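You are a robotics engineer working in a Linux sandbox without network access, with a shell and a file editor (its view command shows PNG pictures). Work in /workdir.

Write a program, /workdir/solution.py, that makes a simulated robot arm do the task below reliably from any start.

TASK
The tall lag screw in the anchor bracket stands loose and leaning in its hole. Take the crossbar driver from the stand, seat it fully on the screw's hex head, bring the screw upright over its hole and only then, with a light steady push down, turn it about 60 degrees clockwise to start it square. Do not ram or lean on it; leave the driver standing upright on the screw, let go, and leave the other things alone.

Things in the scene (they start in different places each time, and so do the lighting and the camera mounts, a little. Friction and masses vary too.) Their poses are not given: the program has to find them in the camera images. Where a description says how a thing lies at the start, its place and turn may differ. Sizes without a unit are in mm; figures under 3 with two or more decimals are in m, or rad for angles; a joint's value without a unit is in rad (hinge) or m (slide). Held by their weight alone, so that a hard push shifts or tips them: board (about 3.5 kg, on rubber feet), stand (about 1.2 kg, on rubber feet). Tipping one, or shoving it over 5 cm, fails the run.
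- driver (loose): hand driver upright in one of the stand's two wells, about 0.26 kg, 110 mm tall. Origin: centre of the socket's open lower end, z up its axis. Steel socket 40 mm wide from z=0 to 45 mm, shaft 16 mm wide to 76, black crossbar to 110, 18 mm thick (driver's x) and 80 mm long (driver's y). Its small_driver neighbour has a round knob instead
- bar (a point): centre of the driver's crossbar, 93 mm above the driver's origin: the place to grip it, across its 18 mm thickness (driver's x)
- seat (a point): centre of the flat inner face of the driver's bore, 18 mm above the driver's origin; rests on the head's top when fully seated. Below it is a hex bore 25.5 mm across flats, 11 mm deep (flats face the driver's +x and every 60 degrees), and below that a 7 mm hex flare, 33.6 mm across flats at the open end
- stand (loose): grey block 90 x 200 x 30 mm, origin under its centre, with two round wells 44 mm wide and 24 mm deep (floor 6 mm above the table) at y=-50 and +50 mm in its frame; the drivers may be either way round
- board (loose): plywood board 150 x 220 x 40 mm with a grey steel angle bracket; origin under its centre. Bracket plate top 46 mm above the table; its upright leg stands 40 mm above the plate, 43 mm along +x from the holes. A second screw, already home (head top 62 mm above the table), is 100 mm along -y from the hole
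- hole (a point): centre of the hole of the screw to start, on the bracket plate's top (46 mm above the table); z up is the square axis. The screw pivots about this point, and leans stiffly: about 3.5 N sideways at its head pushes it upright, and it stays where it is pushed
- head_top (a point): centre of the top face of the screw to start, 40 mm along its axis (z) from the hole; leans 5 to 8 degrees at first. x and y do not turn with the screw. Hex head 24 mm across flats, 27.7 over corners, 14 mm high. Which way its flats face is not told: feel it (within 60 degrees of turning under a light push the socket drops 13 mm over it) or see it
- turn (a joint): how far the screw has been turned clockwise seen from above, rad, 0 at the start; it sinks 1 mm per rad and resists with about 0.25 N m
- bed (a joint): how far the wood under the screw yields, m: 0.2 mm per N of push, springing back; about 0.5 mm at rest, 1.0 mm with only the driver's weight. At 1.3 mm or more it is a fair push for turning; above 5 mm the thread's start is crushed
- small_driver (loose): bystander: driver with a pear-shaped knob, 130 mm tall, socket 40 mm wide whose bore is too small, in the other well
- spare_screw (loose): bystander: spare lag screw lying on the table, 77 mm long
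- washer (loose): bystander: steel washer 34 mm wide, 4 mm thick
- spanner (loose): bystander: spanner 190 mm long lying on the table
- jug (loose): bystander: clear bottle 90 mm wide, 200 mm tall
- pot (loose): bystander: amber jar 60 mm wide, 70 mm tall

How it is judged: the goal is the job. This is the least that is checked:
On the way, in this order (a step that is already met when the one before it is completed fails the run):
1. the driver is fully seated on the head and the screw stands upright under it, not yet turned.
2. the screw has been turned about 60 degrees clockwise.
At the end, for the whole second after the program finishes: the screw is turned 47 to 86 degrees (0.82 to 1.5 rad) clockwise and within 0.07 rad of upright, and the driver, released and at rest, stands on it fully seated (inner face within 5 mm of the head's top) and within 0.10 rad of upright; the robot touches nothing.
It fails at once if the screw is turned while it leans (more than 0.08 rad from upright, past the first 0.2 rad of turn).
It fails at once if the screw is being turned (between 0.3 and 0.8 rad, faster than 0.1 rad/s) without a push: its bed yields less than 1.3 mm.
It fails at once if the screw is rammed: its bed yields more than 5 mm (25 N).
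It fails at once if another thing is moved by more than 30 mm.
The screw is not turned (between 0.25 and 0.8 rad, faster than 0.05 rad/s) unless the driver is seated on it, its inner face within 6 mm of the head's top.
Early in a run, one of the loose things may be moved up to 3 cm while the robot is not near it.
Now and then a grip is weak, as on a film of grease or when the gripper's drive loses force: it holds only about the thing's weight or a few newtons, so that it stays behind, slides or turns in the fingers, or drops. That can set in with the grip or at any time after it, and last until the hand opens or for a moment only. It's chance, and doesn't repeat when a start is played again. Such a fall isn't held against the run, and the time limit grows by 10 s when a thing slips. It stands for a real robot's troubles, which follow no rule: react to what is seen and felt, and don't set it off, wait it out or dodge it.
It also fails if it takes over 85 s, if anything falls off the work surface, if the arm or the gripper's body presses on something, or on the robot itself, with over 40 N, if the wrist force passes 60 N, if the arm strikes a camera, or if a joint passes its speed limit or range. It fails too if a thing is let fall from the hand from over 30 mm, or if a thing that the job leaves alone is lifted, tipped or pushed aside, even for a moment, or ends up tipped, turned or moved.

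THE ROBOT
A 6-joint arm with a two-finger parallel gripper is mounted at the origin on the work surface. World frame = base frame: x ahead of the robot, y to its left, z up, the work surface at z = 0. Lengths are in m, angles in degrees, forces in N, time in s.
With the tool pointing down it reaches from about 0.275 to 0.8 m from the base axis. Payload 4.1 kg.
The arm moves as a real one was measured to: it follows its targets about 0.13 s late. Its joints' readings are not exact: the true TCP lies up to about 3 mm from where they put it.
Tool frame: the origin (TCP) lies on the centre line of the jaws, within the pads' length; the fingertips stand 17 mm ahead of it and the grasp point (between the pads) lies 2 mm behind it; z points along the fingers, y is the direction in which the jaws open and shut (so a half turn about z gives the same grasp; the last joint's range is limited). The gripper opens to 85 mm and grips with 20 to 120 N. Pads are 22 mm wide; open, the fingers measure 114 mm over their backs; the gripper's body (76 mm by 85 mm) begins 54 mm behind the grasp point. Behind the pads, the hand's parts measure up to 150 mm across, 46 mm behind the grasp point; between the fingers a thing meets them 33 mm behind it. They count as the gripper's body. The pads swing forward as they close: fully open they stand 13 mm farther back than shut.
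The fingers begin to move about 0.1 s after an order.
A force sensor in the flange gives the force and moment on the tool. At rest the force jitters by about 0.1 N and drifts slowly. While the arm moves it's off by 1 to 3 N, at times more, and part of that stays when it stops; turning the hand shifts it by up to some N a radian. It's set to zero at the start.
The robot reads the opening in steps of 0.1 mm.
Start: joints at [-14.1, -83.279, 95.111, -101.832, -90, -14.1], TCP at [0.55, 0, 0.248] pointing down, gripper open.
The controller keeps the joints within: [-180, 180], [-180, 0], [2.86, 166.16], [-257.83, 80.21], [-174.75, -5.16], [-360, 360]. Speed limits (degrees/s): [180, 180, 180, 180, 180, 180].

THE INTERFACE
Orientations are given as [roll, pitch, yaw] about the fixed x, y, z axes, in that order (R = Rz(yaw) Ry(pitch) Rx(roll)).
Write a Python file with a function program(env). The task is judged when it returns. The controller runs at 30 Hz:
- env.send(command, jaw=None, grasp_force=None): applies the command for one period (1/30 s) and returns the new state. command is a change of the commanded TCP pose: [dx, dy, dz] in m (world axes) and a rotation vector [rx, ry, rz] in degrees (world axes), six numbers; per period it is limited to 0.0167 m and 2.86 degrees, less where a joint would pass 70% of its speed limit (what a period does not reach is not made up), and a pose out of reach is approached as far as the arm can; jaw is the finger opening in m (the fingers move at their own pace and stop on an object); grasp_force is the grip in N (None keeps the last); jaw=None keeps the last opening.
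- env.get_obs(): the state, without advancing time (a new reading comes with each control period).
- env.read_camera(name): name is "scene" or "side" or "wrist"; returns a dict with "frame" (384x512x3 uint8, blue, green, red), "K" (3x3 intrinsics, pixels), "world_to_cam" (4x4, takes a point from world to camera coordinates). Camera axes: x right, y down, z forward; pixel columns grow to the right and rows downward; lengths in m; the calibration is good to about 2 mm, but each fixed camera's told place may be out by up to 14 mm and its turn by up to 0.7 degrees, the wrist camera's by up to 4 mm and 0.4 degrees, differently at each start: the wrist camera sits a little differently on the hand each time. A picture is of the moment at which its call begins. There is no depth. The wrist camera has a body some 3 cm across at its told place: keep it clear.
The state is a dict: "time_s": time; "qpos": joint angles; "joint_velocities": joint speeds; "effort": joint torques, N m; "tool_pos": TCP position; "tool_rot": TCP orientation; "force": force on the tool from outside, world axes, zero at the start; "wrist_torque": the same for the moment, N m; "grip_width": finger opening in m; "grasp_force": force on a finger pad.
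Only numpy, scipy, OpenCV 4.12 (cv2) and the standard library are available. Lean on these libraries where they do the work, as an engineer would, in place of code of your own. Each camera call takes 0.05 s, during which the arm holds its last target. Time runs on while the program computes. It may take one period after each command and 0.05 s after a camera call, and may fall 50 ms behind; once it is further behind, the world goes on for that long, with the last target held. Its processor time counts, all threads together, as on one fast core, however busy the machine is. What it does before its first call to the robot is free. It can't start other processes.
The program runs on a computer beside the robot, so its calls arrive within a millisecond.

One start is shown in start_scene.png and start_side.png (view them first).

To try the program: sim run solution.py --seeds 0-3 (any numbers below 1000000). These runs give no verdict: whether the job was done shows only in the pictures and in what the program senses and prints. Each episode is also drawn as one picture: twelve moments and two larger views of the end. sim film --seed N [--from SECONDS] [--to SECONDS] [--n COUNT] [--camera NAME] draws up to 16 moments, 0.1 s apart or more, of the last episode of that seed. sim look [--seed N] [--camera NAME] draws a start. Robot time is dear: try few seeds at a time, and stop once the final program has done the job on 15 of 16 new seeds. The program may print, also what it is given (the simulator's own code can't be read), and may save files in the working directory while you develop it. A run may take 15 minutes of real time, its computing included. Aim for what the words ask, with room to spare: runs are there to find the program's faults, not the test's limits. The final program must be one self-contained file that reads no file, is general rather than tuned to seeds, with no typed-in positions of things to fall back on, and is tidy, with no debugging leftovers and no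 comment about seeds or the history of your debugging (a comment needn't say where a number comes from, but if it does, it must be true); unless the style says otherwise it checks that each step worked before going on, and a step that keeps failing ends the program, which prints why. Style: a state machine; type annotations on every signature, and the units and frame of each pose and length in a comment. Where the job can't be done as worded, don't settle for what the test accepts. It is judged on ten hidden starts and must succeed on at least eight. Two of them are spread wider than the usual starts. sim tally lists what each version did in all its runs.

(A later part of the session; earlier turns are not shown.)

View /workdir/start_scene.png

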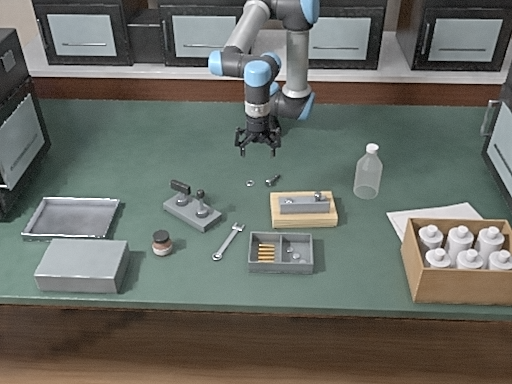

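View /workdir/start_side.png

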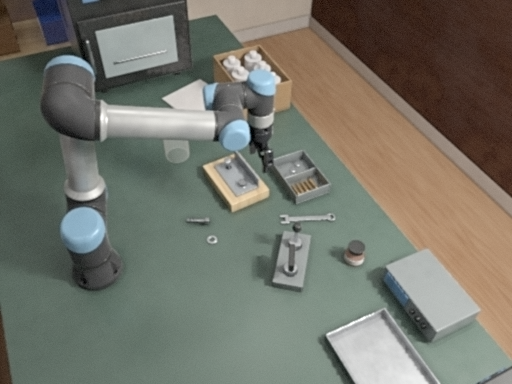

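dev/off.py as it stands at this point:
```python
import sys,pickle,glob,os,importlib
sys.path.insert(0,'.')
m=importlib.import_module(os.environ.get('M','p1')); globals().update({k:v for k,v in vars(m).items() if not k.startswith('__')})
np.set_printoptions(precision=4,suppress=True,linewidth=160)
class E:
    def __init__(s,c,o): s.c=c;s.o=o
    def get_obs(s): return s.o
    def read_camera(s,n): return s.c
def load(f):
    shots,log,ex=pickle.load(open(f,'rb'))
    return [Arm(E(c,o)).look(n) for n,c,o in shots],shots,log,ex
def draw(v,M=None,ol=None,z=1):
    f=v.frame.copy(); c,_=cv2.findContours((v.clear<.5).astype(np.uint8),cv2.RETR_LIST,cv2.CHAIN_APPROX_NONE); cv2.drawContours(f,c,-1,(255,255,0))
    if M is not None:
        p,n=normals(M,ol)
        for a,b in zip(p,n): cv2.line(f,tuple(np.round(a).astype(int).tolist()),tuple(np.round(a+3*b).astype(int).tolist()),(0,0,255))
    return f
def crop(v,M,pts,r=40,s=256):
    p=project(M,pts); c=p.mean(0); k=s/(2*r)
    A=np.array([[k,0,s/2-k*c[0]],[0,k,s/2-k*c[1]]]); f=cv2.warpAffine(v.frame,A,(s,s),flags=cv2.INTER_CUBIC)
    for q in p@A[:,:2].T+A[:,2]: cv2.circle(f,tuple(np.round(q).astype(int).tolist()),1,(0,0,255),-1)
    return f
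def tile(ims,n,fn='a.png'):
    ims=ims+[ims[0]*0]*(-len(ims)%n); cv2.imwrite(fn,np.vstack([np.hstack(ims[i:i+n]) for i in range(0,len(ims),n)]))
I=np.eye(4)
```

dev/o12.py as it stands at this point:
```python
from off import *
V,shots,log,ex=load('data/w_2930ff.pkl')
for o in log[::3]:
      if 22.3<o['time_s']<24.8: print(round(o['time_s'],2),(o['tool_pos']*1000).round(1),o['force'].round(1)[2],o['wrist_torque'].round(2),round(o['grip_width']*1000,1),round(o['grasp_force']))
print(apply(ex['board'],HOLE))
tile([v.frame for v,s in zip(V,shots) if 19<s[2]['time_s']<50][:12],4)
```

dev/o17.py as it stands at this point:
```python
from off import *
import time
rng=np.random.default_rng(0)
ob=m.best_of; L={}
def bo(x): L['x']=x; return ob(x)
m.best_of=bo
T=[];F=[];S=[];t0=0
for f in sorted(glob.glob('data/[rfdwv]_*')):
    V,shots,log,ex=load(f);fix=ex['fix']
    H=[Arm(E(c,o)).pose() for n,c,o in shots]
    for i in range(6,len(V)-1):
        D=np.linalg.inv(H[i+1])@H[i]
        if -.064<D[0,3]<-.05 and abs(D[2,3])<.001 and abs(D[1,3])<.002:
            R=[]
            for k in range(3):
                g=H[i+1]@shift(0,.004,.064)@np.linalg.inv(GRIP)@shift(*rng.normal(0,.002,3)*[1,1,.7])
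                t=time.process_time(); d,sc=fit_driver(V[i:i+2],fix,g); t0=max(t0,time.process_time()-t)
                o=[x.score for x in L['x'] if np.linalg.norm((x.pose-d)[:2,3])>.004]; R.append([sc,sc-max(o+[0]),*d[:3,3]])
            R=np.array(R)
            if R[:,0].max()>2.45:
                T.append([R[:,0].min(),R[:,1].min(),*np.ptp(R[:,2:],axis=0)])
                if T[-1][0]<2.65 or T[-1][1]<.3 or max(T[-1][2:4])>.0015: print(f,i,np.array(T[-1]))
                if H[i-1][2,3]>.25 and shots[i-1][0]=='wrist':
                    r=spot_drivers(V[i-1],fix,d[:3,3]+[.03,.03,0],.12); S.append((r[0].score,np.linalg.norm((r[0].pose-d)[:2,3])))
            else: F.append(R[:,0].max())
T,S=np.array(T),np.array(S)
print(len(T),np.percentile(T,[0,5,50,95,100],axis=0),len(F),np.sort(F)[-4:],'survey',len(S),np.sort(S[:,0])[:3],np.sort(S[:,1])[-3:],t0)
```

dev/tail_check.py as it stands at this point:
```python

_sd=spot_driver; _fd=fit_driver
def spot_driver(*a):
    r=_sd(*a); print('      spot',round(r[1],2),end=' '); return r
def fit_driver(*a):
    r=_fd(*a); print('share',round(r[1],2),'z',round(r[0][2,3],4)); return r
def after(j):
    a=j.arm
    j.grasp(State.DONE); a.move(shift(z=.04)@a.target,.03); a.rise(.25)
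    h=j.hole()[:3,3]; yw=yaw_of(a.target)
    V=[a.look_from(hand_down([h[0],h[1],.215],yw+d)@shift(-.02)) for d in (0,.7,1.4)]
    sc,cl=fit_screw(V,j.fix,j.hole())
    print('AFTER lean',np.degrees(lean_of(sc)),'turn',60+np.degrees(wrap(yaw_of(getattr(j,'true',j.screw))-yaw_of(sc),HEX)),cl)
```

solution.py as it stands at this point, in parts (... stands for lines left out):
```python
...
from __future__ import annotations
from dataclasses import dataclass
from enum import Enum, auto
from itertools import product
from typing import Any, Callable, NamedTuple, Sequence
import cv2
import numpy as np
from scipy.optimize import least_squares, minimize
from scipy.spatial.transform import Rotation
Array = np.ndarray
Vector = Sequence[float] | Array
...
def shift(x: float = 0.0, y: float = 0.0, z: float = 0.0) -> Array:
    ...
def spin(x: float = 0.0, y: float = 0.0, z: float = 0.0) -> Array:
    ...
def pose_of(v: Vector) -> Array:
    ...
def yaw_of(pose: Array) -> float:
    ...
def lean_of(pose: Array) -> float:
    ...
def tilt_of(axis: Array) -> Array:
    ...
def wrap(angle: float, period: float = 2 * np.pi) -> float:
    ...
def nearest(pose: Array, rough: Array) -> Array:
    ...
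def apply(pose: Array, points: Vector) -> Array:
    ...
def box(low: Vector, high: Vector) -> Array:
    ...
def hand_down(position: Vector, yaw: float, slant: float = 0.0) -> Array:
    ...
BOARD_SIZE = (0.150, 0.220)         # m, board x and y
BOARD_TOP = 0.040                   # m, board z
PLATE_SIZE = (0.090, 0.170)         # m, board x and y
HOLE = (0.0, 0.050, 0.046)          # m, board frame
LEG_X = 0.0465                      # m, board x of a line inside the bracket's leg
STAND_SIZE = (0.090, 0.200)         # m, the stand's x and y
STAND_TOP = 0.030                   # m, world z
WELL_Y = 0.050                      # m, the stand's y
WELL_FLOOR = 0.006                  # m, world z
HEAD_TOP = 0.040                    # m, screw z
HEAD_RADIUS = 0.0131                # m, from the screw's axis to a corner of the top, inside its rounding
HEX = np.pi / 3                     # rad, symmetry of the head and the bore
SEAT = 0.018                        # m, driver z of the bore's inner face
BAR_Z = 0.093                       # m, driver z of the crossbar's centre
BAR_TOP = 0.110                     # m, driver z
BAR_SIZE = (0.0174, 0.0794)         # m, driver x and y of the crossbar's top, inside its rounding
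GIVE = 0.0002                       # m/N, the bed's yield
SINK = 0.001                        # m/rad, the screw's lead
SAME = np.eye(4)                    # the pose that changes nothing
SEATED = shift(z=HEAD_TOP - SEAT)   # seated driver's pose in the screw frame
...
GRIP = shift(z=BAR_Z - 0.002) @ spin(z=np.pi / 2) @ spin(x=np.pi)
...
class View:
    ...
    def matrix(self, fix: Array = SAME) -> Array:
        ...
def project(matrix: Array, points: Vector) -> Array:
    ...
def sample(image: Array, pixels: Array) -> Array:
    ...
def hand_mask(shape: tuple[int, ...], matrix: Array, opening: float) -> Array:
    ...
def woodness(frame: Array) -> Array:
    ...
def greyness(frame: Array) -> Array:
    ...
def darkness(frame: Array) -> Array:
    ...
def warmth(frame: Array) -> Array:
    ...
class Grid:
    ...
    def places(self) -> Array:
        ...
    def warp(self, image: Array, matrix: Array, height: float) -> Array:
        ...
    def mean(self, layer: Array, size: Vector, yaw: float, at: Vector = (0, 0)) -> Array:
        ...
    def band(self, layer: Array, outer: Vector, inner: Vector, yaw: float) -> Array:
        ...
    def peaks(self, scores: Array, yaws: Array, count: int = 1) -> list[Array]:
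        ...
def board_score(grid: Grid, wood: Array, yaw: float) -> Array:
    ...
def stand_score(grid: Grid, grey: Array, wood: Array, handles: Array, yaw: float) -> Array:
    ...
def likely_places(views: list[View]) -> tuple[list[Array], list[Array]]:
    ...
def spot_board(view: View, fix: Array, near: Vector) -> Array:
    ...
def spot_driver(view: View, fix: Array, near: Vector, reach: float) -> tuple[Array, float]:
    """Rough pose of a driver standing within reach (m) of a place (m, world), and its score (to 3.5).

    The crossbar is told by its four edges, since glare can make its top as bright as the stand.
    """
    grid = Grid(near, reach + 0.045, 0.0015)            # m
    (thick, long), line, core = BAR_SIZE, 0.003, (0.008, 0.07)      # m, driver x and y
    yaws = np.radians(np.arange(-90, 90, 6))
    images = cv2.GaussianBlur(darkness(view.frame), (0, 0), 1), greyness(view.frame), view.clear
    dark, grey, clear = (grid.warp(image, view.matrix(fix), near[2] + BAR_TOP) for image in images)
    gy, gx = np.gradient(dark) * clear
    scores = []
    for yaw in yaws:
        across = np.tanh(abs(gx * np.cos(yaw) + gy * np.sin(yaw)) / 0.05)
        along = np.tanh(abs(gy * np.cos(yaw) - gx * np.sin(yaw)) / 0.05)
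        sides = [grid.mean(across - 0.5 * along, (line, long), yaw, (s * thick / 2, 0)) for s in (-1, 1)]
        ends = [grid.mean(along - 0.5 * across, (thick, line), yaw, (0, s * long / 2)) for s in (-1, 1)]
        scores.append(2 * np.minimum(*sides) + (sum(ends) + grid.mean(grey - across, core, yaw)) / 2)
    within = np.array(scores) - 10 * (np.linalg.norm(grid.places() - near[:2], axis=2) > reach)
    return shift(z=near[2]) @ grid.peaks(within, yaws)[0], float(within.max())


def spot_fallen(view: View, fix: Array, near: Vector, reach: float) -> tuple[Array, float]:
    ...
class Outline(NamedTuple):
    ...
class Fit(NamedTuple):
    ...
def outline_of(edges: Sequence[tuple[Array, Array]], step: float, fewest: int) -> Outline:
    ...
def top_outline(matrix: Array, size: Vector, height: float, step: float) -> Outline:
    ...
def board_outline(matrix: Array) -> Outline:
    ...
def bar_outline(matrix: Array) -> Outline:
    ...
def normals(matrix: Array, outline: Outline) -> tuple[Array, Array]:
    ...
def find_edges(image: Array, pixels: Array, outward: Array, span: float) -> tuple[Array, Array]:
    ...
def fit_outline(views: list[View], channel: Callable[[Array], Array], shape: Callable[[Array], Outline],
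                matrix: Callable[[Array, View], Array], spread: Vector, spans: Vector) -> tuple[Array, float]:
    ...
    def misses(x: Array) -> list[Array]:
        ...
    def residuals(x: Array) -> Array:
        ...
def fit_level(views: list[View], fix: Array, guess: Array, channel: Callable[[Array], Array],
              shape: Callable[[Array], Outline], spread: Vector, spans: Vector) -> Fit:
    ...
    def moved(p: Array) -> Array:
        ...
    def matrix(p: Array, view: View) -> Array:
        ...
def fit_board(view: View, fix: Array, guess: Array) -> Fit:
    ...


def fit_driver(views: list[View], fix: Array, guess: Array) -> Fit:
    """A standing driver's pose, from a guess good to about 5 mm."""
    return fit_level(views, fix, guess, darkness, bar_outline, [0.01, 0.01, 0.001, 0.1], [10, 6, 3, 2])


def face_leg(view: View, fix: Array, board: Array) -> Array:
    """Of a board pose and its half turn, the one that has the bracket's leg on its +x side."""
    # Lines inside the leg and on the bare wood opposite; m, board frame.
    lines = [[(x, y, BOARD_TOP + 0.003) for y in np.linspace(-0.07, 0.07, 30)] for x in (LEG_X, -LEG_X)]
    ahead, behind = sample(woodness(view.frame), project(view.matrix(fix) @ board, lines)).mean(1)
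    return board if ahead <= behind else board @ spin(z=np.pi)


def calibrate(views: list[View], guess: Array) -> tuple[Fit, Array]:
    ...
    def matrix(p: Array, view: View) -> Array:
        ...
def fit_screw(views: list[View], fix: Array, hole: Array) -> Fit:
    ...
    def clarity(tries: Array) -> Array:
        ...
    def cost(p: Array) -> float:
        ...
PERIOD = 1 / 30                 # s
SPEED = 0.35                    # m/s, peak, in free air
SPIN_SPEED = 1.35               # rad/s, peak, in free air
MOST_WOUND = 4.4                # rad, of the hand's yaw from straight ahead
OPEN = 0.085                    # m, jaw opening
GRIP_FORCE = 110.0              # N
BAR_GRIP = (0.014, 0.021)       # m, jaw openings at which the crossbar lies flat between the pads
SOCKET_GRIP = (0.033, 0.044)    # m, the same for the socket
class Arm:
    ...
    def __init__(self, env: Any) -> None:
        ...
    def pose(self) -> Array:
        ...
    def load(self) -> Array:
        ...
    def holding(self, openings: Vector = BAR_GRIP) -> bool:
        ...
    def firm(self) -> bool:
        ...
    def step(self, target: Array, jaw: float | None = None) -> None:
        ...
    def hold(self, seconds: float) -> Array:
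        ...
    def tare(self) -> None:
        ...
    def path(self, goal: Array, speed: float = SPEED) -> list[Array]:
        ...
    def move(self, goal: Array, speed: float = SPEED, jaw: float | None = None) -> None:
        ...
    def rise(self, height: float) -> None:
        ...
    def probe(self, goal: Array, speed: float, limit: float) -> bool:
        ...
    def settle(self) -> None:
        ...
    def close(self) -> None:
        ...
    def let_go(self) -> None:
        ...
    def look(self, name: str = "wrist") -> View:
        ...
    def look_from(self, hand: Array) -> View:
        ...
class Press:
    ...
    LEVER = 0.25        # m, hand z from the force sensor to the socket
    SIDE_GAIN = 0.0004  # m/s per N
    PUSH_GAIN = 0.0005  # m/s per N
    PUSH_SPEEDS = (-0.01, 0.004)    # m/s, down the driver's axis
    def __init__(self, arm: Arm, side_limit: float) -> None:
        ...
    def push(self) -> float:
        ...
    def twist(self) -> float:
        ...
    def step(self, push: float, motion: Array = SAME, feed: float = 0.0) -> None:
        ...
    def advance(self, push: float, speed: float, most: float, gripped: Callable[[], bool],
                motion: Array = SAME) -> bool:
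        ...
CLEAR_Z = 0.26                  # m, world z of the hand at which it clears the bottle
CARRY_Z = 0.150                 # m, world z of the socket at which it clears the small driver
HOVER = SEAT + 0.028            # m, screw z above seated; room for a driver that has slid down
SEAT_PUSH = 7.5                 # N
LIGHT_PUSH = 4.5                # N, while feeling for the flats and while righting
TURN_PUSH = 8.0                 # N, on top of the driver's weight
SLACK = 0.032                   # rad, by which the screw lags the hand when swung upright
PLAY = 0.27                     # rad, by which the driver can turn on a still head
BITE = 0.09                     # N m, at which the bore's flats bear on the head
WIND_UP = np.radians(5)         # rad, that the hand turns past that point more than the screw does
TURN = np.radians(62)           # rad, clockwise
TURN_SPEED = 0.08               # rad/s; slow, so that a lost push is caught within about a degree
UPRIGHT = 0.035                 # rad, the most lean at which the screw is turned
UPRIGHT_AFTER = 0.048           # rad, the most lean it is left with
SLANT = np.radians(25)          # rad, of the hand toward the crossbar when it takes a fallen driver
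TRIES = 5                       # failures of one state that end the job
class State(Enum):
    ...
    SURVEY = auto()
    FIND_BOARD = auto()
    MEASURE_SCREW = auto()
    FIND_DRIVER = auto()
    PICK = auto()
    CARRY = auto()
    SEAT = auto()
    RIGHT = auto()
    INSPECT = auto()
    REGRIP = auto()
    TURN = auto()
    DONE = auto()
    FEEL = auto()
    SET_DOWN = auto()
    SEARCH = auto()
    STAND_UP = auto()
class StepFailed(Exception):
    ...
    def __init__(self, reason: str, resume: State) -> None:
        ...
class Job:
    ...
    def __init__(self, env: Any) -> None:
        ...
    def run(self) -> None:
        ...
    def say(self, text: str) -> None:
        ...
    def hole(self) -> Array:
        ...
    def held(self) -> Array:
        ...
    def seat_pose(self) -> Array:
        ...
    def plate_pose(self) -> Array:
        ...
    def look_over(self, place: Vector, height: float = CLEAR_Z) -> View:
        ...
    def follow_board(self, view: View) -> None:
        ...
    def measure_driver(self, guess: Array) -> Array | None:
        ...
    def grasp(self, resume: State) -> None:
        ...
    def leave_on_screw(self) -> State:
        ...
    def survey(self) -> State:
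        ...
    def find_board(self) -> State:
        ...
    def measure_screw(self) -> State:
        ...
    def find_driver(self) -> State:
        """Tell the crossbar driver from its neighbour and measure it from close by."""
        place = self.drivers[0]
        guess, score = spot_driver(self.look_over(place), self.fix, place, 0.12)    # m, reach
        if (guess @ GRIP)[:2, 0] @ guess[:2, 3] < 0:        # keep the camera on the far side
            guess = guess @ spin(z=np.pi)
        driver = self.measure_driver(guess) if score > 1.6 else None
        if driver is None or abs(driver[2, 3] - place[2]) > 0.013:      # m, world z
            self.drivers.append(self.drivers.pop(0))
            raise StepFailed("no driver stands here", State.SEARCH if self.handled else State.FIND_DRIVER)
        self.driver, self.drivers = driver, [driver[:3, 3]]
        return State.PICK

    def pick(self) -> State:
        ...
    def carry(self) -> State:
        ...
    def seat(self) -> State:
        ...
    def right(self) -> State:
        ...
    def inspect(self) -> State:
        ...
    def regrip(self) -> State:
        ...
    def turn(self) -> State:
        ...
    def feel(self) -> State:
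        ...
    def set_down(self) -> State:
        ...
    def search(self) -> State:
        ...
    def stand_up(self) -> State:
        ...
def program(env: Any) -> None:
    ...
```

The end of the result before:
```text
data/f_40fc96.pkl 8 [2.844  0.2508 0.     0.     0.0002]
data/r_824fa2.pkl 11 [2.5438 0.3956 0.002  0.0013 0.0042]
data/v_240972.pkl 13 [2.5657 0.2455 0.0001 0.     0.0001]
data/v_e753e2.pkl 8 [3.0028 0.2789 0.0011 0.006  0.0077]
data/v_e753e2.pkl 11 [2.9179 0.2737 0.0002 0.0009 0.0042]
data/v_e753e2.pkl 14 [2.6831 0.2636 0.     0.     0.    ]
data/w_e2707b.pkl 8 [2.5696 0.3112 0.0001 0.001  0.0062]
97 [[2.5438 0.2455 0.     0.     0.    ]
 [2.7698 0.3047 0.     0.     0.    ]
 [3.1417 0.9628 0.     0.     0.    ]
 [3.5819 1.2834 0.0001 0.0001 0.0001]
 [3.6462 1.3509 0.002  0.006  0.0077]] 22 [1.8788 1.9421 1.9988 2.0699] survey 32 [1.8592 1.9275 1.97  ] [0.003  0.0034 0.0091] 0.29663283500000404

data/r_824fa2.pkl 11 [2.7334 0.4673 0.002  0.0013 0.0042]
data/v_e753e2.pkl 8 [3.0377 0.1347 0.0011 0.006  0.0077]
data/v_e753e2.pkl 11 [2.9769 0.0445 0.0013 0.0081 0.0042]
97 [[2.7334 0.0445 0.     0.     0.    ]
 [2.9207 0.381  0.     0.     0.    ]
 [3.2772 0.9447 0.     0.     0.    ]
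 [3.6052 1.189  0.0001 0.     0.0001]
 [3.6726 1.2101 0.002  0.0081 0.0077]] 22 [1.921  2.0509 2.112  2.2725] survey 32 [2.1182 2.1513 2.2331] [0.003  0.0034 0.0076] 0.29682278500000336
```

```bash
cd /workdir; python3 - <<'E'
s=open('va.py').read()
def rep(a,b):
    global s
    assert s.count(a)==1,a
    s=s.replace(a,b)
i=s.index("    found = []\n    for rough, score"); j=s.index("def face_leg")
s=s[:i]+'''
    def fitted(start: Array, score: float) -> Spot:
        fit = fit_level(views, fix, start, darkness, bar_outline, spread, [6, 4, 3, 2])
        return Spot(fit.pose, score + fit.share)

    starts = [Spot(nearest(guess @ top, rough @ top) @ np.linalg.inv(top), score)
              for rough, score in spot_drivers(views[0], fix, near, 0.04)]          # m, reach
    # Its short ends pin the crossbar least, so the best candidate is also tried slid along it.
    starts += [Spot(starts[0].pose @ shift(y=y), starts[0].score) for y in (-0.005, 0.005)]     # m, driver y
    return best_of([fitted(*start) for start in starts])


'''+s[j:]
open('va.py','w').write(s)
s=s.replace("np.maximum(-s * across, 0)","np.maximum(-s * across, 0.3 * s * across)").replace("np.maximum(-s * along, 0)","np.maximum(-s * along, 0.3 * s * along)")
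open('vb.py','w').write(s)
E
sed -i 's/for k in range(3)/for k in range(10 if "v_" in f or "824" in f or "e27" in f else 2)/; s/or T\[-1\]\[1\]<.3//' dev/o17.py
M=va python3 dev/o17.py & M=vb python3 dev/o17.py > /tmp/va.txt; wait; echo; cat /tmp/va.txt
```

```text
data/r_559f13.pkl 13 [2.8825 0.617  0.0017 0.0002 0.0028]
data/r_824fa2.pkl 11 [2.5135 0.3928 0.001  0.0007 0.002 ]
data/v_240972.pkl 13 [2.5892 0.1012 0.0001 0.0001 0.0002]
data/v_e753e2.pkl 14 [2.6169 0.1748 0.     0.     0.    ]
data/w_e2707b.pkl 8 [2.6084 0.0128 0.0004 0.0027 0.0045]
97 [[2.5135 0.0128 0.     0.     0.    ]
 [2.7708 0.1609 0.     0.     0.    ]
 [3.1421 0.9575 0.     0.     0.    ]
 [3.613  1.3086 0.0001 0.0001 0.0003]
 [3.7032 1.4317 0.0017 0.0027 0.0045]] 22 [1.9147 2.0334 2.102  2.1215] survey 32 [1.8591 1.9479 1.95  ] [0.0021 0.003  0.0034] 0.34647186800000185

data/r_559f13.pkl 13 [3.0451 0.6986 0.0017 0.0002 0.0028]
data/w_e2707b.pkl 8 [2.8031 0.0128 0.0004 0.0027 0.0045]
97 [[2.6587 0.0128 0.     0.     0.    ]
 [2.8808 0.1609 0.     0.     0.    ]
 [3.2201 0.943  0.     0.     0.    ]
 [3.6279 1.2672 0.0001 0.0001 0.0003]
 [3.7125 1.3814 0.0017 0.0027 0.0045]] 22 [1.933  2.1545 2.162  2.197 ] survey 32 [2.0468 2.0954 2.1111] [0.0015 0.0021 0.0034] 0.35025507199999595
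```

```bash
cd /workdir; python3 - <<'E'
s=open('vb.py').read()
def rep(a,b):
    global s
    assert s.count(a)==1,a
    s=s.replace(a,b)
i=s.index("        sides = [grid.mean(np.maximum"); j=s.index("        plain = ")
s=s[:i]+'''        sides = [grid.mean(edge(s * across, along), (line, long), yaw, (s * thick / 2, 0)) for s in (-1, 1)]
        ends = [grid.mean(edge(s * along, across), (thick, line), yaw, (0, s * long / 2)) for s in (-1, 1)]
'''+s[j:]
rep('''    gy, gx = np.gradient(dark) * clear
    scores = []
''','''    gy, gx = np.gradient(dark) * clear

    def edge(outward: Array, lengthwise: Array) -> Array:
        """How well gradients of darkness suit an edge, which is best when darker inside."""
        return np.maximum(-outward, 0.3 * outward) - 0.3 * abs(lengthwise)

    scores = []
''')
rep("if score > 1.4 else","if score > 1.6 else")
open('solution.py','w').write(s)
E
rm va.py vb.py; sim run solution.py --seeds 210,215 | grep -v drawn;  sim run solution.py --seeds 300-307 | grep -v drawn
```

```text
seed 210: ran (53.91 s, 2.02 s of it while the program computed)
  peaks (forces smoothed over 0.04 s; joint_speed as a share of its limit): {'wrist_N': 8.57, 'joint_speed': 0.56}
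  printed:
      7.9 s  the screw leans 4.7 degrees
     28.7 s  seated, leaning 1.1 degrees, turned 0 degrees
     52.2 s  seated, leaning 1.0 degrees, turned 62 degrees
     52.2 s  done
seed 215: ran (53.17 s, 1.85 s of it while the program computed)
  peaks (forces smoothed over 0.04 s; joint_speed as a share of its limit): {'wrist_N': 8.52, 'joint_speed': 0.56}
  printed:
      8.3 s  the screw leans 5.4 degrees
     28.4 s  seated, leaning 1.2 degrees, turned 0 degrees
     51.5 s  seated, leaning 1.6 degrees, turned 62 degrees
     51.5 s  done
2 run
seed 300: ran (79.14 s, 3.64 s of it while the program computed)
  peaks (forces smoothed over 0.04 s; joint_speed as a share of its limit): {'wrist_N': 8.5, 'joint_speed': 0.66}
  printed:
      8.1 s  the screw leans 8.0 degrees
     10.5 s  FIND_DRIVER failed: no driver stands here
     30.6 s  seated, leaning 2.4 degrees, turned 0 degrees
     30.6 s  INSPECT failed: the screw still leans
     37.3 s  seated, leaning 2.2 degrees, turned 0 degrees
     37.3 s  INSPECT failed: the screw still leans
     40.9 s  RIGHT failed: the grip has gone weak
     42.3 s  seated, leaning 2.3 degrees, turned 0 degrees
     42.3 s  INSPECT failed: the screw still leans
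     49.1 s  seated, leaning 1.9 degrees, turned 0 degrees
     52.7 s  TURN failed: the push does not build up
     54.1 s  seated, leaning 1.9 degrees, turned 0 degrees
     77.5 s  seated, leaning 1.5 degrees, turned 62 degrees
     77.5 s  done
seed 301: ran (70.03 s, 2.66 s of it while the program computed)
  peaks (forces smoothed over 0.04 s; joint_speed as a share of its limit): {'wrist_N': 9.36, 'joint_speed': 0.51}
  printed:
      8.7 s  the screw leans 6.2 degrees
     21.8 s  CARRY failed: the grip has gone weak
     45.1 s  seated, leaning 0.4 degrees, turned 0 degrees
     68.3 s  seated, leaning 0.6 degrees, turned 62 degrees
     68.3 s  done
seed 302: ran (52.71 s, 1.89 s of it while the program computed)
  peaks (forces smoothed over 0.04 s; joint_speed as a share of its limit): {'wrist_N': 8.56, 'joint_speed': 0.55}
  printed:
      8.0 s  the screw leans 5.6 degrees
     28.2 s  seated, leaning 0.8 degrees, turned 0 degrees
     51.0 s  seated, leaning 1.1 degrees, turned 62 degrees
     51.0 s  done
seed 303: ran (54.68 s, 2.12 s of it while the program computed)
  peaks (forces smoothed over 0.04 s; joint_speed as a share of its limit): {'wrist_N': 8.25, 'joint_speed': 0.51}
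  printed:
      8.2 s  the screw leans 4.8 degrees
     29.6 s  seated, leaning 1.9 degrees, turned 0 degrees
     53.0 s  seated, leaning 1.8 degrees, turned 62 degrees
     53.0 s  done
seed 304: ran (54.33 s, 2.08 s of it while the program computed)
  peaks (forces smoothed over 0.04 s; joint_speed as a share of its limit): {'wrist_N': 8.33, 'joint_speed': 0.45}
  printed:
      8.6 s  the screw leans 6.1 degrees
     29.2 s  seated, leaning 1.3 degrees, turned 0 degrees
     52.7 s  seated, leaning 1.2 degrees, turned 62 degrees
     52.7 s  done
seed 305: ran (53.68 s, 1.83 s of it while the program computed)
  peaks (forces smoothed over 0.04 s; joint_speed as a share of its limit): {'wrist_N': 8.06, 'joint_speed': 0.53}
  printed:
      8.3 s  the screw leans 6.5 degrees
     28.6 s  seated, leaning 0.8 degrees, turned 0 degrees
     52.0 s  seated, leaning 1.3 degrees, turned 62 degrees
     52.0 s  done
seed 306: ran (53.88 s, 2.02 s of it while the program computed)
  peaks (forces smoothed over 0.04 s; joint_speed as a share of its limit): {'wrist_N': 8.67, 'joint_speed': 0.53}
  printed:
      8.7 s  the screw leans 6.6 degrees
     29.0 s  seated, leaning 1.0 degrees, turned 0 degrees
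     52.2 s  seated, leaning 1.0 degrees, turned 62 degrees
     52.2 s  done
seed 307: ran (52.86 s, 2.14 s of it while the program computed)
  peaks (forces smoothed over 0.04 s; joint_speed as a share of its limit): {'wrist_N': 7.97, 'joint_speed': 0.58}
  printed:
      8.1 s  the screw leans 4.6 degrees
     27.8 s  seated, leaning 0.9 degrees, turned 0 degrees
     51.2 s  seated, leaning 1.1 degrees, turned 62 degrees
     51.2 s  done
8 run
```

```bash
cd /workdir; sed -i 's/spot_driver\b/spot_drivers/g; s/round(r\[1\],2),end/round(r[0][1],2),end/' dev/tail_check.py; (cat solution.py dev/rec.py dev/tail_check.py; cat <<'E'

class J(Job):
    n=0
    def inspect(s):
        s.n+=1
        try: return super().inspect()
        finally:
            print('axis',(np.linalg.inv(s.hole())@s.driver)[:3,2].round(3),'world',s.driver[:3,2].round(3),'handyaw',round(yaw_of(s.arm.target),2),'hole',s.hole()[:3,3],'screw',s.screw[:3,2].round(3))
            if s.n==2: after(s); raise KeyboardInterrupt
def program(env):
    env=Rec(env); j=J(env)
    try: j.run()
    except KeyboardInterrupt: pass
    finally: env.save('x',dict(fix=j.fix,board=j.board,screw=j.screw,driver=j.driver))
E
) > dev/run_v.py; sim run dev/run_v.py --seeds 300 | grep -v drawn; cat > dev/o12.py <<'E'
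from off import *
V,shots,log,ex=load(glob.glob('data/x_*')[0])
for o in log[::5]:
      if 25<o['time_s']<28.3 or 32<o['time_s']<35: print(round(o['time_s'],2),(o['tool_pos']*1000).round(1),o['tool_rot'].round(1),o['force'].round(1),o['wrist_torque'].round(2),round(o['grasp_force']))
tile([v.frame for v in V[7:9]+V[-7:-3]],3)
E
M=solution python3 dev/o12.py
```

View /workdir/a.png

```text
seed 300: ran (43.59 s, 1.89 s of it while the program computed)
  peaks (forces smoothed over 0.04 s; joint_speed as a share of its limit): {'wrist_N': 8.61, 'joint_speed': 0.66}
  printed:
      8.0 s  the screw leans 8.0 degrees
          spot 1.61       spot 2.5 share 3.3 z 0.0039
          spot 1.95 share 2.95 z 0.0643
     27.6 s  seated, leaning 2.5 degrees, turned 0 degrees
    axis [-0.014  0.041  0.999] world [-0.006  0.047  0.999] handyaw -1.88 hole [0.47712887 0.09441289 0.04596453] screw [-0.134  0.04   0.99 ]
     27.6 s  INSPECT failed: the screw still leans
          spot 1.83 share 2.83 z 0.0644
     34.3 s  seated, leaning 2.1 degrees, turned 0 degrees
    axis [-0.016  0.034  0.999] world [-0.008  0.04   0.999] handyaw -1.89 hole [0.47712887 0.09441289 0.04596453] screw [-0.134  0.04   0.99 ]
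    AFTER lean 1.4345739669753692 turn 61.78770011382161 0.6680655479431152
    saved 836549
1 run
25.04 [478.6  94.2 156. ] [ 179.3    0.  -107.7] [-1.4  2.9  1.7] [0.59 0.14 0.01] 108
25.21 [477.4  94.9 156. ] [-180.    -0.1 -107.7] [-1.   1.1  2.3] [ 0.39 -0.21  0.  ] 108
25.38 [477.1  94.9 155.9] [-179.9   -0.2 -107.7] [-1.7  0.2 -0.1] [ 0.   -0.02 -0.  ] 0
25.54 [477.   94.8 155.8] [-179.9   -0.2 -107.7] [-1.6  0.1  0.3] [ 0.01 -0.03 -0.01] 0
25.71 [477.   94.8 155.9] [-179.9   -0.2 -107.7] [-1.3  0.2 -0.3] [ 0.   -0.02  0.01] 0
25.88 [476.8  94.9 165.4] [-179.9   -0.2 -107.7] [-0.8  0.1 -2.1] [ 0.01 -0.   -0.01] 0
26.04 [477.2  95.  192. ] [-179.9   -0.2 -107.7] [-0.9 -0.9  1.5] [ 0.01 -0.02 -0.01] 0
26.21 [477.3  95.2 212.4] [-179.8   -0.2 -107.7] [-1.6 -0.5  1.8] [-0.06 -0.    0.01] 0
26.38 [482.5 108.2 217.4] [-179.9   -0.2 -107.7] [-3.9  0.2  0.3] [-0.11  0.03 -0.  ] 0
26.54 [494.5 137.5 221.5] [-180.    -0.  -107.7] [ 0.1 -0.3  0.4] [ 0.15 -0.09 -0.01] 0
26.71 [498.8 148.8 222.8] [-180.    -0.  -107.7] [-1.4  0.1  0.1] [ 0.05 -0.04 -0.01] 0
26.93 [499.2 149.8 222.9] [ 180.    -0.  -107.7] [-1.4  0.6 -0.5] [ 0.01 -0.02  0.01] 0
27.09 [496.5 141.1 222.9] [ 180.     0.  -107.7] [-1.5  2.4 -0.6] [ 0.15 -0.07  0.03] 0
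27.26 [487.2 111.4 223. ] [ 180.    -0.  -107.7] [-1.5 -2.4 -1.4] [-0.11  0.03  0.04] 0
27.43 [482.   95.4 223.1] [-180.    -0.  -107.7] [-0.9  0.4  1.1] [-0.09  0.01  0.04] 0
27.59 [481.4  93.8 223. ] [-180.    -0.  -107.7] [-0.7  0.9  0.2] [-0.02 -0.01  0.02] 0
28.09 [480.8  94.7 219.1] [-179.8   -0.4 -107.8] [-1.8 -0.3  1.7] [-0.05 -0.05  0.01] 0
28.26 [477.4  99.7 201.3] [-179.1   -1.9 -108. ] [-1.8  1.3 -0.4] [0.12 0.   0.02] 0
32.09 [477.2  94.8 154.9] [-179.9   -0.2 -108.1] [-2.5  0.7 -0.1] [ 0.02 -0.02  0.  ] 0
32.26 [477.1  94.8 154.6] [-179.9   -0.2 -108.1] [-2.5 -0.1  0.4] [ 0.01 -0.04 -0.  ] 0
32.42 [477.1  94.8 154.6] [-179.9   -0.2 -108.1] [-2.5 -0.2  0.4] [ 0.01 -0.04  0.01] 0
32.59 [476.9  94.9 160.5] [-180.    -0.2 -108.1] [-1.5  0.  -2.3] [ 0.01 -0.    0.01] 0
32.76 [477.1  94.9 185.1] [-179.9   -0.2 -108.1] [-1.1  0.7  0.2] [-0.01 -0.02  0.01] 0
32.92 [477.3  95.  208.9] [-179.8   -0.2 -108.1] [-2.3  0.   1.7] [-0.02 -0.01  0.01] 0
33.09 [480.7 103.4 215.6] [-179.9   -0.2 -108.1] [-2.3 -0.8 -0.1] [-0.16  0.05  0.  ] 0
33.26 [492.7 132.1 220.4] [-180.    -0.1 -108.1] [-0.4  1.3  1.1] [ 0.09 -0.08 -0.01] 0
33.42 [499.  147.9 222.7] [-180.     0.  -108.1] [-1.   0.4  0.7] [ 0.08 -0.06  0.  ] 0
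33.59 [499.6 149.5 222.9] [ 180.    -0.  -108.1] [-1.8  0.7  0.3] [ 0.   -0.04  0.01] 0
33.81 [498.1 144.8 222.9] [ 180.     0.  -108.1] [-0.2  1.6  0.2] [ 0.17 -0.08  0.02] 0
33.98 [489.3 117.4 223. ] [ 180.    -0.  -108.1] [0.3 3.  1.3] [-0.06 -0.02  0.03] 0
34.14 [482.5  96.5 223. ] [-180.    -0.  -108.2] [-0.9 -0.4  0.1] [-0.12  0.02  0.02] 0
34.31 [481.5  93.8 223. ] [-180.    -0.  -108.1] [-1.6  0.3  0.5] [-0.02 -0.03  0.03] 0
34.84 [481.2  94.1 221.2] [-179.9   -0.1 -108.1] [-2.3  0.5  1. ] [-0.06 -0.08  0.01] 0
```

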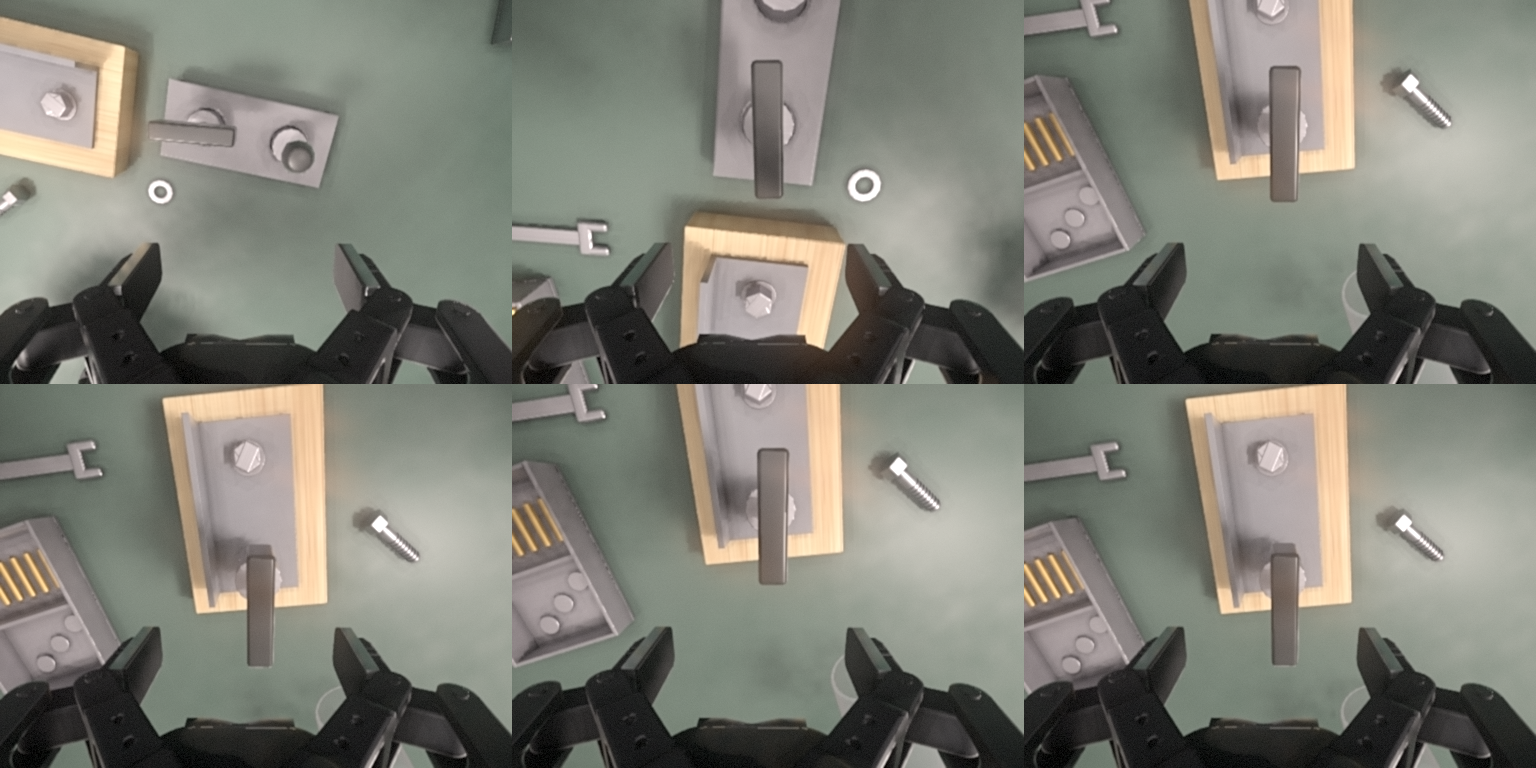

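```bash
cd /workdir; cat > dev/o12.py <<'E'
from off import *
def show(f,a,b,k=3):
  V,shots,log,ex=load(f)
  for o in log[::k]:
      if a<o['time_s']<b: print(round(o['time_s'],2),(o['tool_pos']*1000).round(1),o['tool_rot'].round(1),o['force'].round(1),o['wrist_torque'].round(2),round(o['grasp_force']))
  print()
f=glob.glob('data/x_*')[0]
show(f,23.2,25.4,4);show(f,29.5,32.1)
show('data/r_5f1de3.pkl',29.3,31.7)
E
M=solution python3 dev/o12.py
```

```text
23.21 [464.1 102.4 153.3] [-172.    -1.8 -107.8] [-4.9  1.9  8.2] [ 0.29  0.87 -0.01] 109
23.34 [464.1 102.4 153.4] [-172.    -1.8 -107.8] [-4.9  2.1  7.5] [0.3  0.85 0.01] 109
23.48 [464.4 102.2 153.7] [-172.2   -1.8 -107.8] [-4.1  1.5  6.1] [ 0.33  0.78 -0.01] 109
23.61 [465.5 101.6 154.1] [-172.9   -1.6 -107.8] [-3.3  1.2  5.6] [0.3  0.59 0.01] 108
23.74 [467.2 100.6 154.5] [-174.    -1.4 -107.8] [-4.2  2.3  4.5] [0.26 0.49 0.02] 108
23.88 [469.4  99.3 154.9] [-175.3   -1.1 -107.7] [-5.2  2.2  4.3] [0.46 0.65 0.04] 108
24.01 [472.   97.9 155.2] [-176.8   -0.8 -107.7] [-3.8  3.1  3.9] [0.59 0.59 0.04] 108
24.14 [474.5  96.5 155.4] [-178.4   -0.5 -107.7] [-3.3  2.5  4.5] [0.65 0.62 0.  ] 108
24.27 [476.8  95.2 155.6] [-179.7   -0.2 -107.7] [-3.4  2.3  4. ] [0.62 0.58 0.01] 108
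24.41 [478.6  94.2 155.7] [ 179.2    0.  -107.7] [-3.2  3.3  3.7] [0.67 0.53 0.03] 108
24.54 [479.7  93.6 155.7] [ 178.6    0.2 -107.7] [-3.   3.9  3.2] [0.74 0.48 0.02] 108
24.68 [480.   93.4 155.8] [ 178.4    0.2 -107.7] [-3.8  3.   4. ] [0.75 0.46 0.  ] 108
24.81 [480.1  93.4 155.8] [ 178.3    0.2 -107.7] [-3.3  3.3  3.7] [ 0.75  0.42 -0.  ] 108
24.94 [479.4  93.7 155.9] [ 178.7    0.1 -107.7] [-2.4  3.2  3.7] [0.73 0.35 0.01] 108
25.07 [478.3  94.4 156. ] [ 179.5   -0.  -107.7] [-1.6  2.1  1.9] [ 0.57  0.07 -0.01] 108
25.21 [477.4  94.9 156. ] [-180.    -0.1 -107.7] [-1.   1.1  2.3] [ 0.39 -0.21  0.  ] 108
25.34 [477.1  94.9 156. ] [-179.9   -0.2 -107.7] [-1.9 -0.2  0.6] [-0.02 -0.03 -0.  ] 0

29.56 [476.5  99.5 155.3] [-178.9   -2.4 -108.1] [-1.3  0.4  0.5] [ 0.08 -0.03  0.01] 0
29.66 [476.5  99.5 155.3] [-178.9   -2.4 -108.1] [-1.   0.5  0.6] [ 0.07 -0.03  0.02] 0
29.76 [476.5  99.5 155.3] [-178.9   -2.4 -108.1] [-1.4  0.3  0.3] [ 0.07 -0.03  0.02] 0
29.86 [476.5  99.5 155.3] [-178.9   -2.4 -108.1] [ 0.2 -0.4 -0.1] [-0.05 -0.32  0.04] 65
29.96 [476.6  99.5 155.4] [-178.9   -2.4 -108.1] [-1.   0.3  1. ] [ 0.07 -0.01  0.01] 107
30.06 [476.6  99.5 155.4] [-178.9   -2.4 -108.1] [-1.1  0.1  1.3] [0.06 0.   0.01] 107
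30.16 [476.6  99.5 155.3] [-178.9   -2.4 -108.1] [-1.1  0.6  1.6] [0.12 0.05 0.02] 107
30.26 [476.6  99.2 155.1] [-178.9   -2.3 -108.1] [-2.5  1.1  2. ] [0.15 0.09 0.01] 107
30.36 [476.7  98.8 155. ] [-179.    -2.1 -108.1] [-1.9  0.8  2.7] [0.19 0.14 0.01] 107
30.46 [476.7  98.2 155. ] [-179.2   -1.7 -108.1] [-1.2  1.5  3.5] [ 0.25  0.19 -0.01] 107
30.56 [476.9  97.4 154.9] [-179.3   -1.4 -108.1] [-2.   1.5  4.3] [0.27 0.11 0.  ] 107
30.66 [477.   96.5 154.9] [-179.5   -0.9 -108.1] [-1.8  0.7  3.2] [ 0.29  0.09 -0.  ] 107
30.76 [477.2  95.5 154.9] [-179.7   -0.5 -108.1] [-1.1  2.2  5. ] [0.27 0.05 0.01] 107
30.86 [477.3  94.6 154.9] [-179.9    0.  -108.1] [-1.5  2.2  4.9] [0.33 0.09 0.02] 107
30.96 [477.4  93.7 154.9] [ 179.9    0.4 -108.1] [-2.1  2.4  4.3] [0.4  0.16 0.03] 107
31.06 [477.5  92.9 154.9] [ 179.7    0.8 -108.1] [-2.4  1.6  5.4] [0.47 0.25 0.  ] 108
31.16 [477.5  92.3 154.8] [ 179.5    1.1 -108.1] [-2.4  2.4  4.6] [0.55 0.3  0.02] 108
31.26 [477.6  91.9 154.8] [ 179.4    1.3 -108.1] [-2.3  2.9  5. ] [0.56 0.32 0.04] 108
31.36 [477.6  91.6 154.8] [ 179.4    1.5 -108.1] [-2.4  3.2  5.5] [0.54 0.31 0.05] 108
31.46 [477.6  91.6 154.8] [ 179.4    1.5 -108.1] [-2.6  3.1  5.6] [0.55 0.3  0.04] 108
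31.56 [477.6  91.6 154.9] [ 179.4    1.5 -108.1] [-1.9  3.2  4.9] [0.54 0.31 0.05] 108
31.66 [477.6  92.  154.9] [ 179.5    1.3 -108.1] [-1.9  2.5  5.5] [0.51 0.31 0.05] 108
31.76 [477.4  92.9 154.9] [ 179.7    0.8 -108.1] [-2.1  2.1  4.8] [0.27 0.26 0.04] 108
31.86 [477.3  93.9 154.9] [ 179.9    0.3 -108.1] [-2.4  1.5  4.2] [0.01 0.2  0.01] 108
31.96 [477.2  94.6 154.9] [-179.9   -0.1 -108.1] [-3.1 -0.6  4.6] [-0.2   0.15  0.  ] 108
32.06 [477.2  94.7 154.9] [-179.9   -0.2 -108.1] [-2.7 -0.8  4.6] [-0.21  0.15  0.  ] 108

29.4 [476.   16.2 156.3] [179.4  -1.8 -63.7] [ 4.3 -0.6  0.9] [ 0.05 -0.03  0.03] 0
29.5 [476.   16.2 156.4] [179.4  -1.8 -63.7] [ 4.1 -0.5  1.1] [ 0.12 -0.07  0.03] 107
29.6 [476.   16.2 156.4] [179.4  -1.8 -63.7] [ 4.4 -0.4  1.5] [ 0.12 -0.07  0.02] 107
29.7 [476.   16.2 156.3] [179.4  -1.7 -63.7] [ 4.3 -0.2  1.7] [ 0.16 -0.07  0.03] 107
29.8 [476.1  16.  156.1] [179.4  -1.7 -63.7] [4.1 0.1 2.7] [ 0.19 -0.02  0.02] 107
29.9 [476.1  15.7 156. ] [179.5  -1.5 -63.7] [ 3.9 -0.2  3.3] [0.22 0.09 0.03] 107
30.0 [476.2  15.2 155.9] [179.6  -1.3 -63.7] [3.8 0.3 3.7] [0.27 0.15 0.02] 107
30.1 [476.3  14.6 155.8] [179.7  -0.9 -63.7] [2.8 0.2 3.6] [0.31 0.14 0.04] 107
30.2 [476.4  13.8 155.8] [179.9  -0.6 -63.7] [3.4 0.1 4.2] [0.28 0.1  0.03] 107
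30.3 [476.5  13.  155.8] [-180.    -0.2  -63.7] [3.6 1.  4.5] [0.34 0.08 0.02] 107
30.4 [476.6  12.2 155.7] [-179.8    0.3  -63.7] [ 3.6 -0.1  5.6] [0.28 0.05 0.03] 107
30.5 [476.7  11.4 155.7] [-179.7    0.6  -63.7] [ 3.5 -0.1  5.1] [0.3  0.05 0.03] 107
30.6 [476.8  10.7 155.7] [-179.5    1.   -63.7] [3.9 1.4 5.1] [0.48 0.07 0.03] 107
30.7 [476.9  10.1 155.6] [-179.4    1.3  -63.7] [3.  0.9 5.7] [0.48 0.13 0.03] 107
30.8 [476.9   9.6 155.6] [-179.4    1.5  -63.7] [3.  0.6 5.5] [0.46 0.18 0.04] 107
30.9 [476.9   9.4 155.6] [-179.3    1.7  -63.7] [3.3 0.1 5.7] [0.46 0.18 0.04] 107
31.0 [476.9   9.3 155.6] [-179.3    1.7  -63.7] [2.9 0.2 5.7] [0.46 0.15 0.03] 107
31.1 [476.9   9.3 155.6] [-179.3    1.7  -63.7] [3.  0.6 5.3] [0.46 0.15 0.04] 107
31.2 [476.9   9.4 155.6] [-179.3    1.6  -63.7] [2.6 0.4 5.2] [0.44 0.18 0.05] 107
31.3 [476.8  10.2 155.6] [-179.5    1.2  -63.7] [ 3.7 -0.3  5.7] [0.27 0.16 0.04] 107
31.4 [476.7  11.3 155.6] [-179.7    0.6  -63.7] [ 4.  -1.9  5.6] [-0.02  0.13  0.06] 108
31.5 [476.6  12.2 155.6] [-179.9    0.2  -63.7] [ 4.3 -2.3  5.5] [-0.24  0.09  0.05] 108
31.6 [476.6  12.4 155.6] [-179.9    0.   -63.7] [ 4.2 -2.1  4.6] [-0.3   0.09  0.04] 107
```

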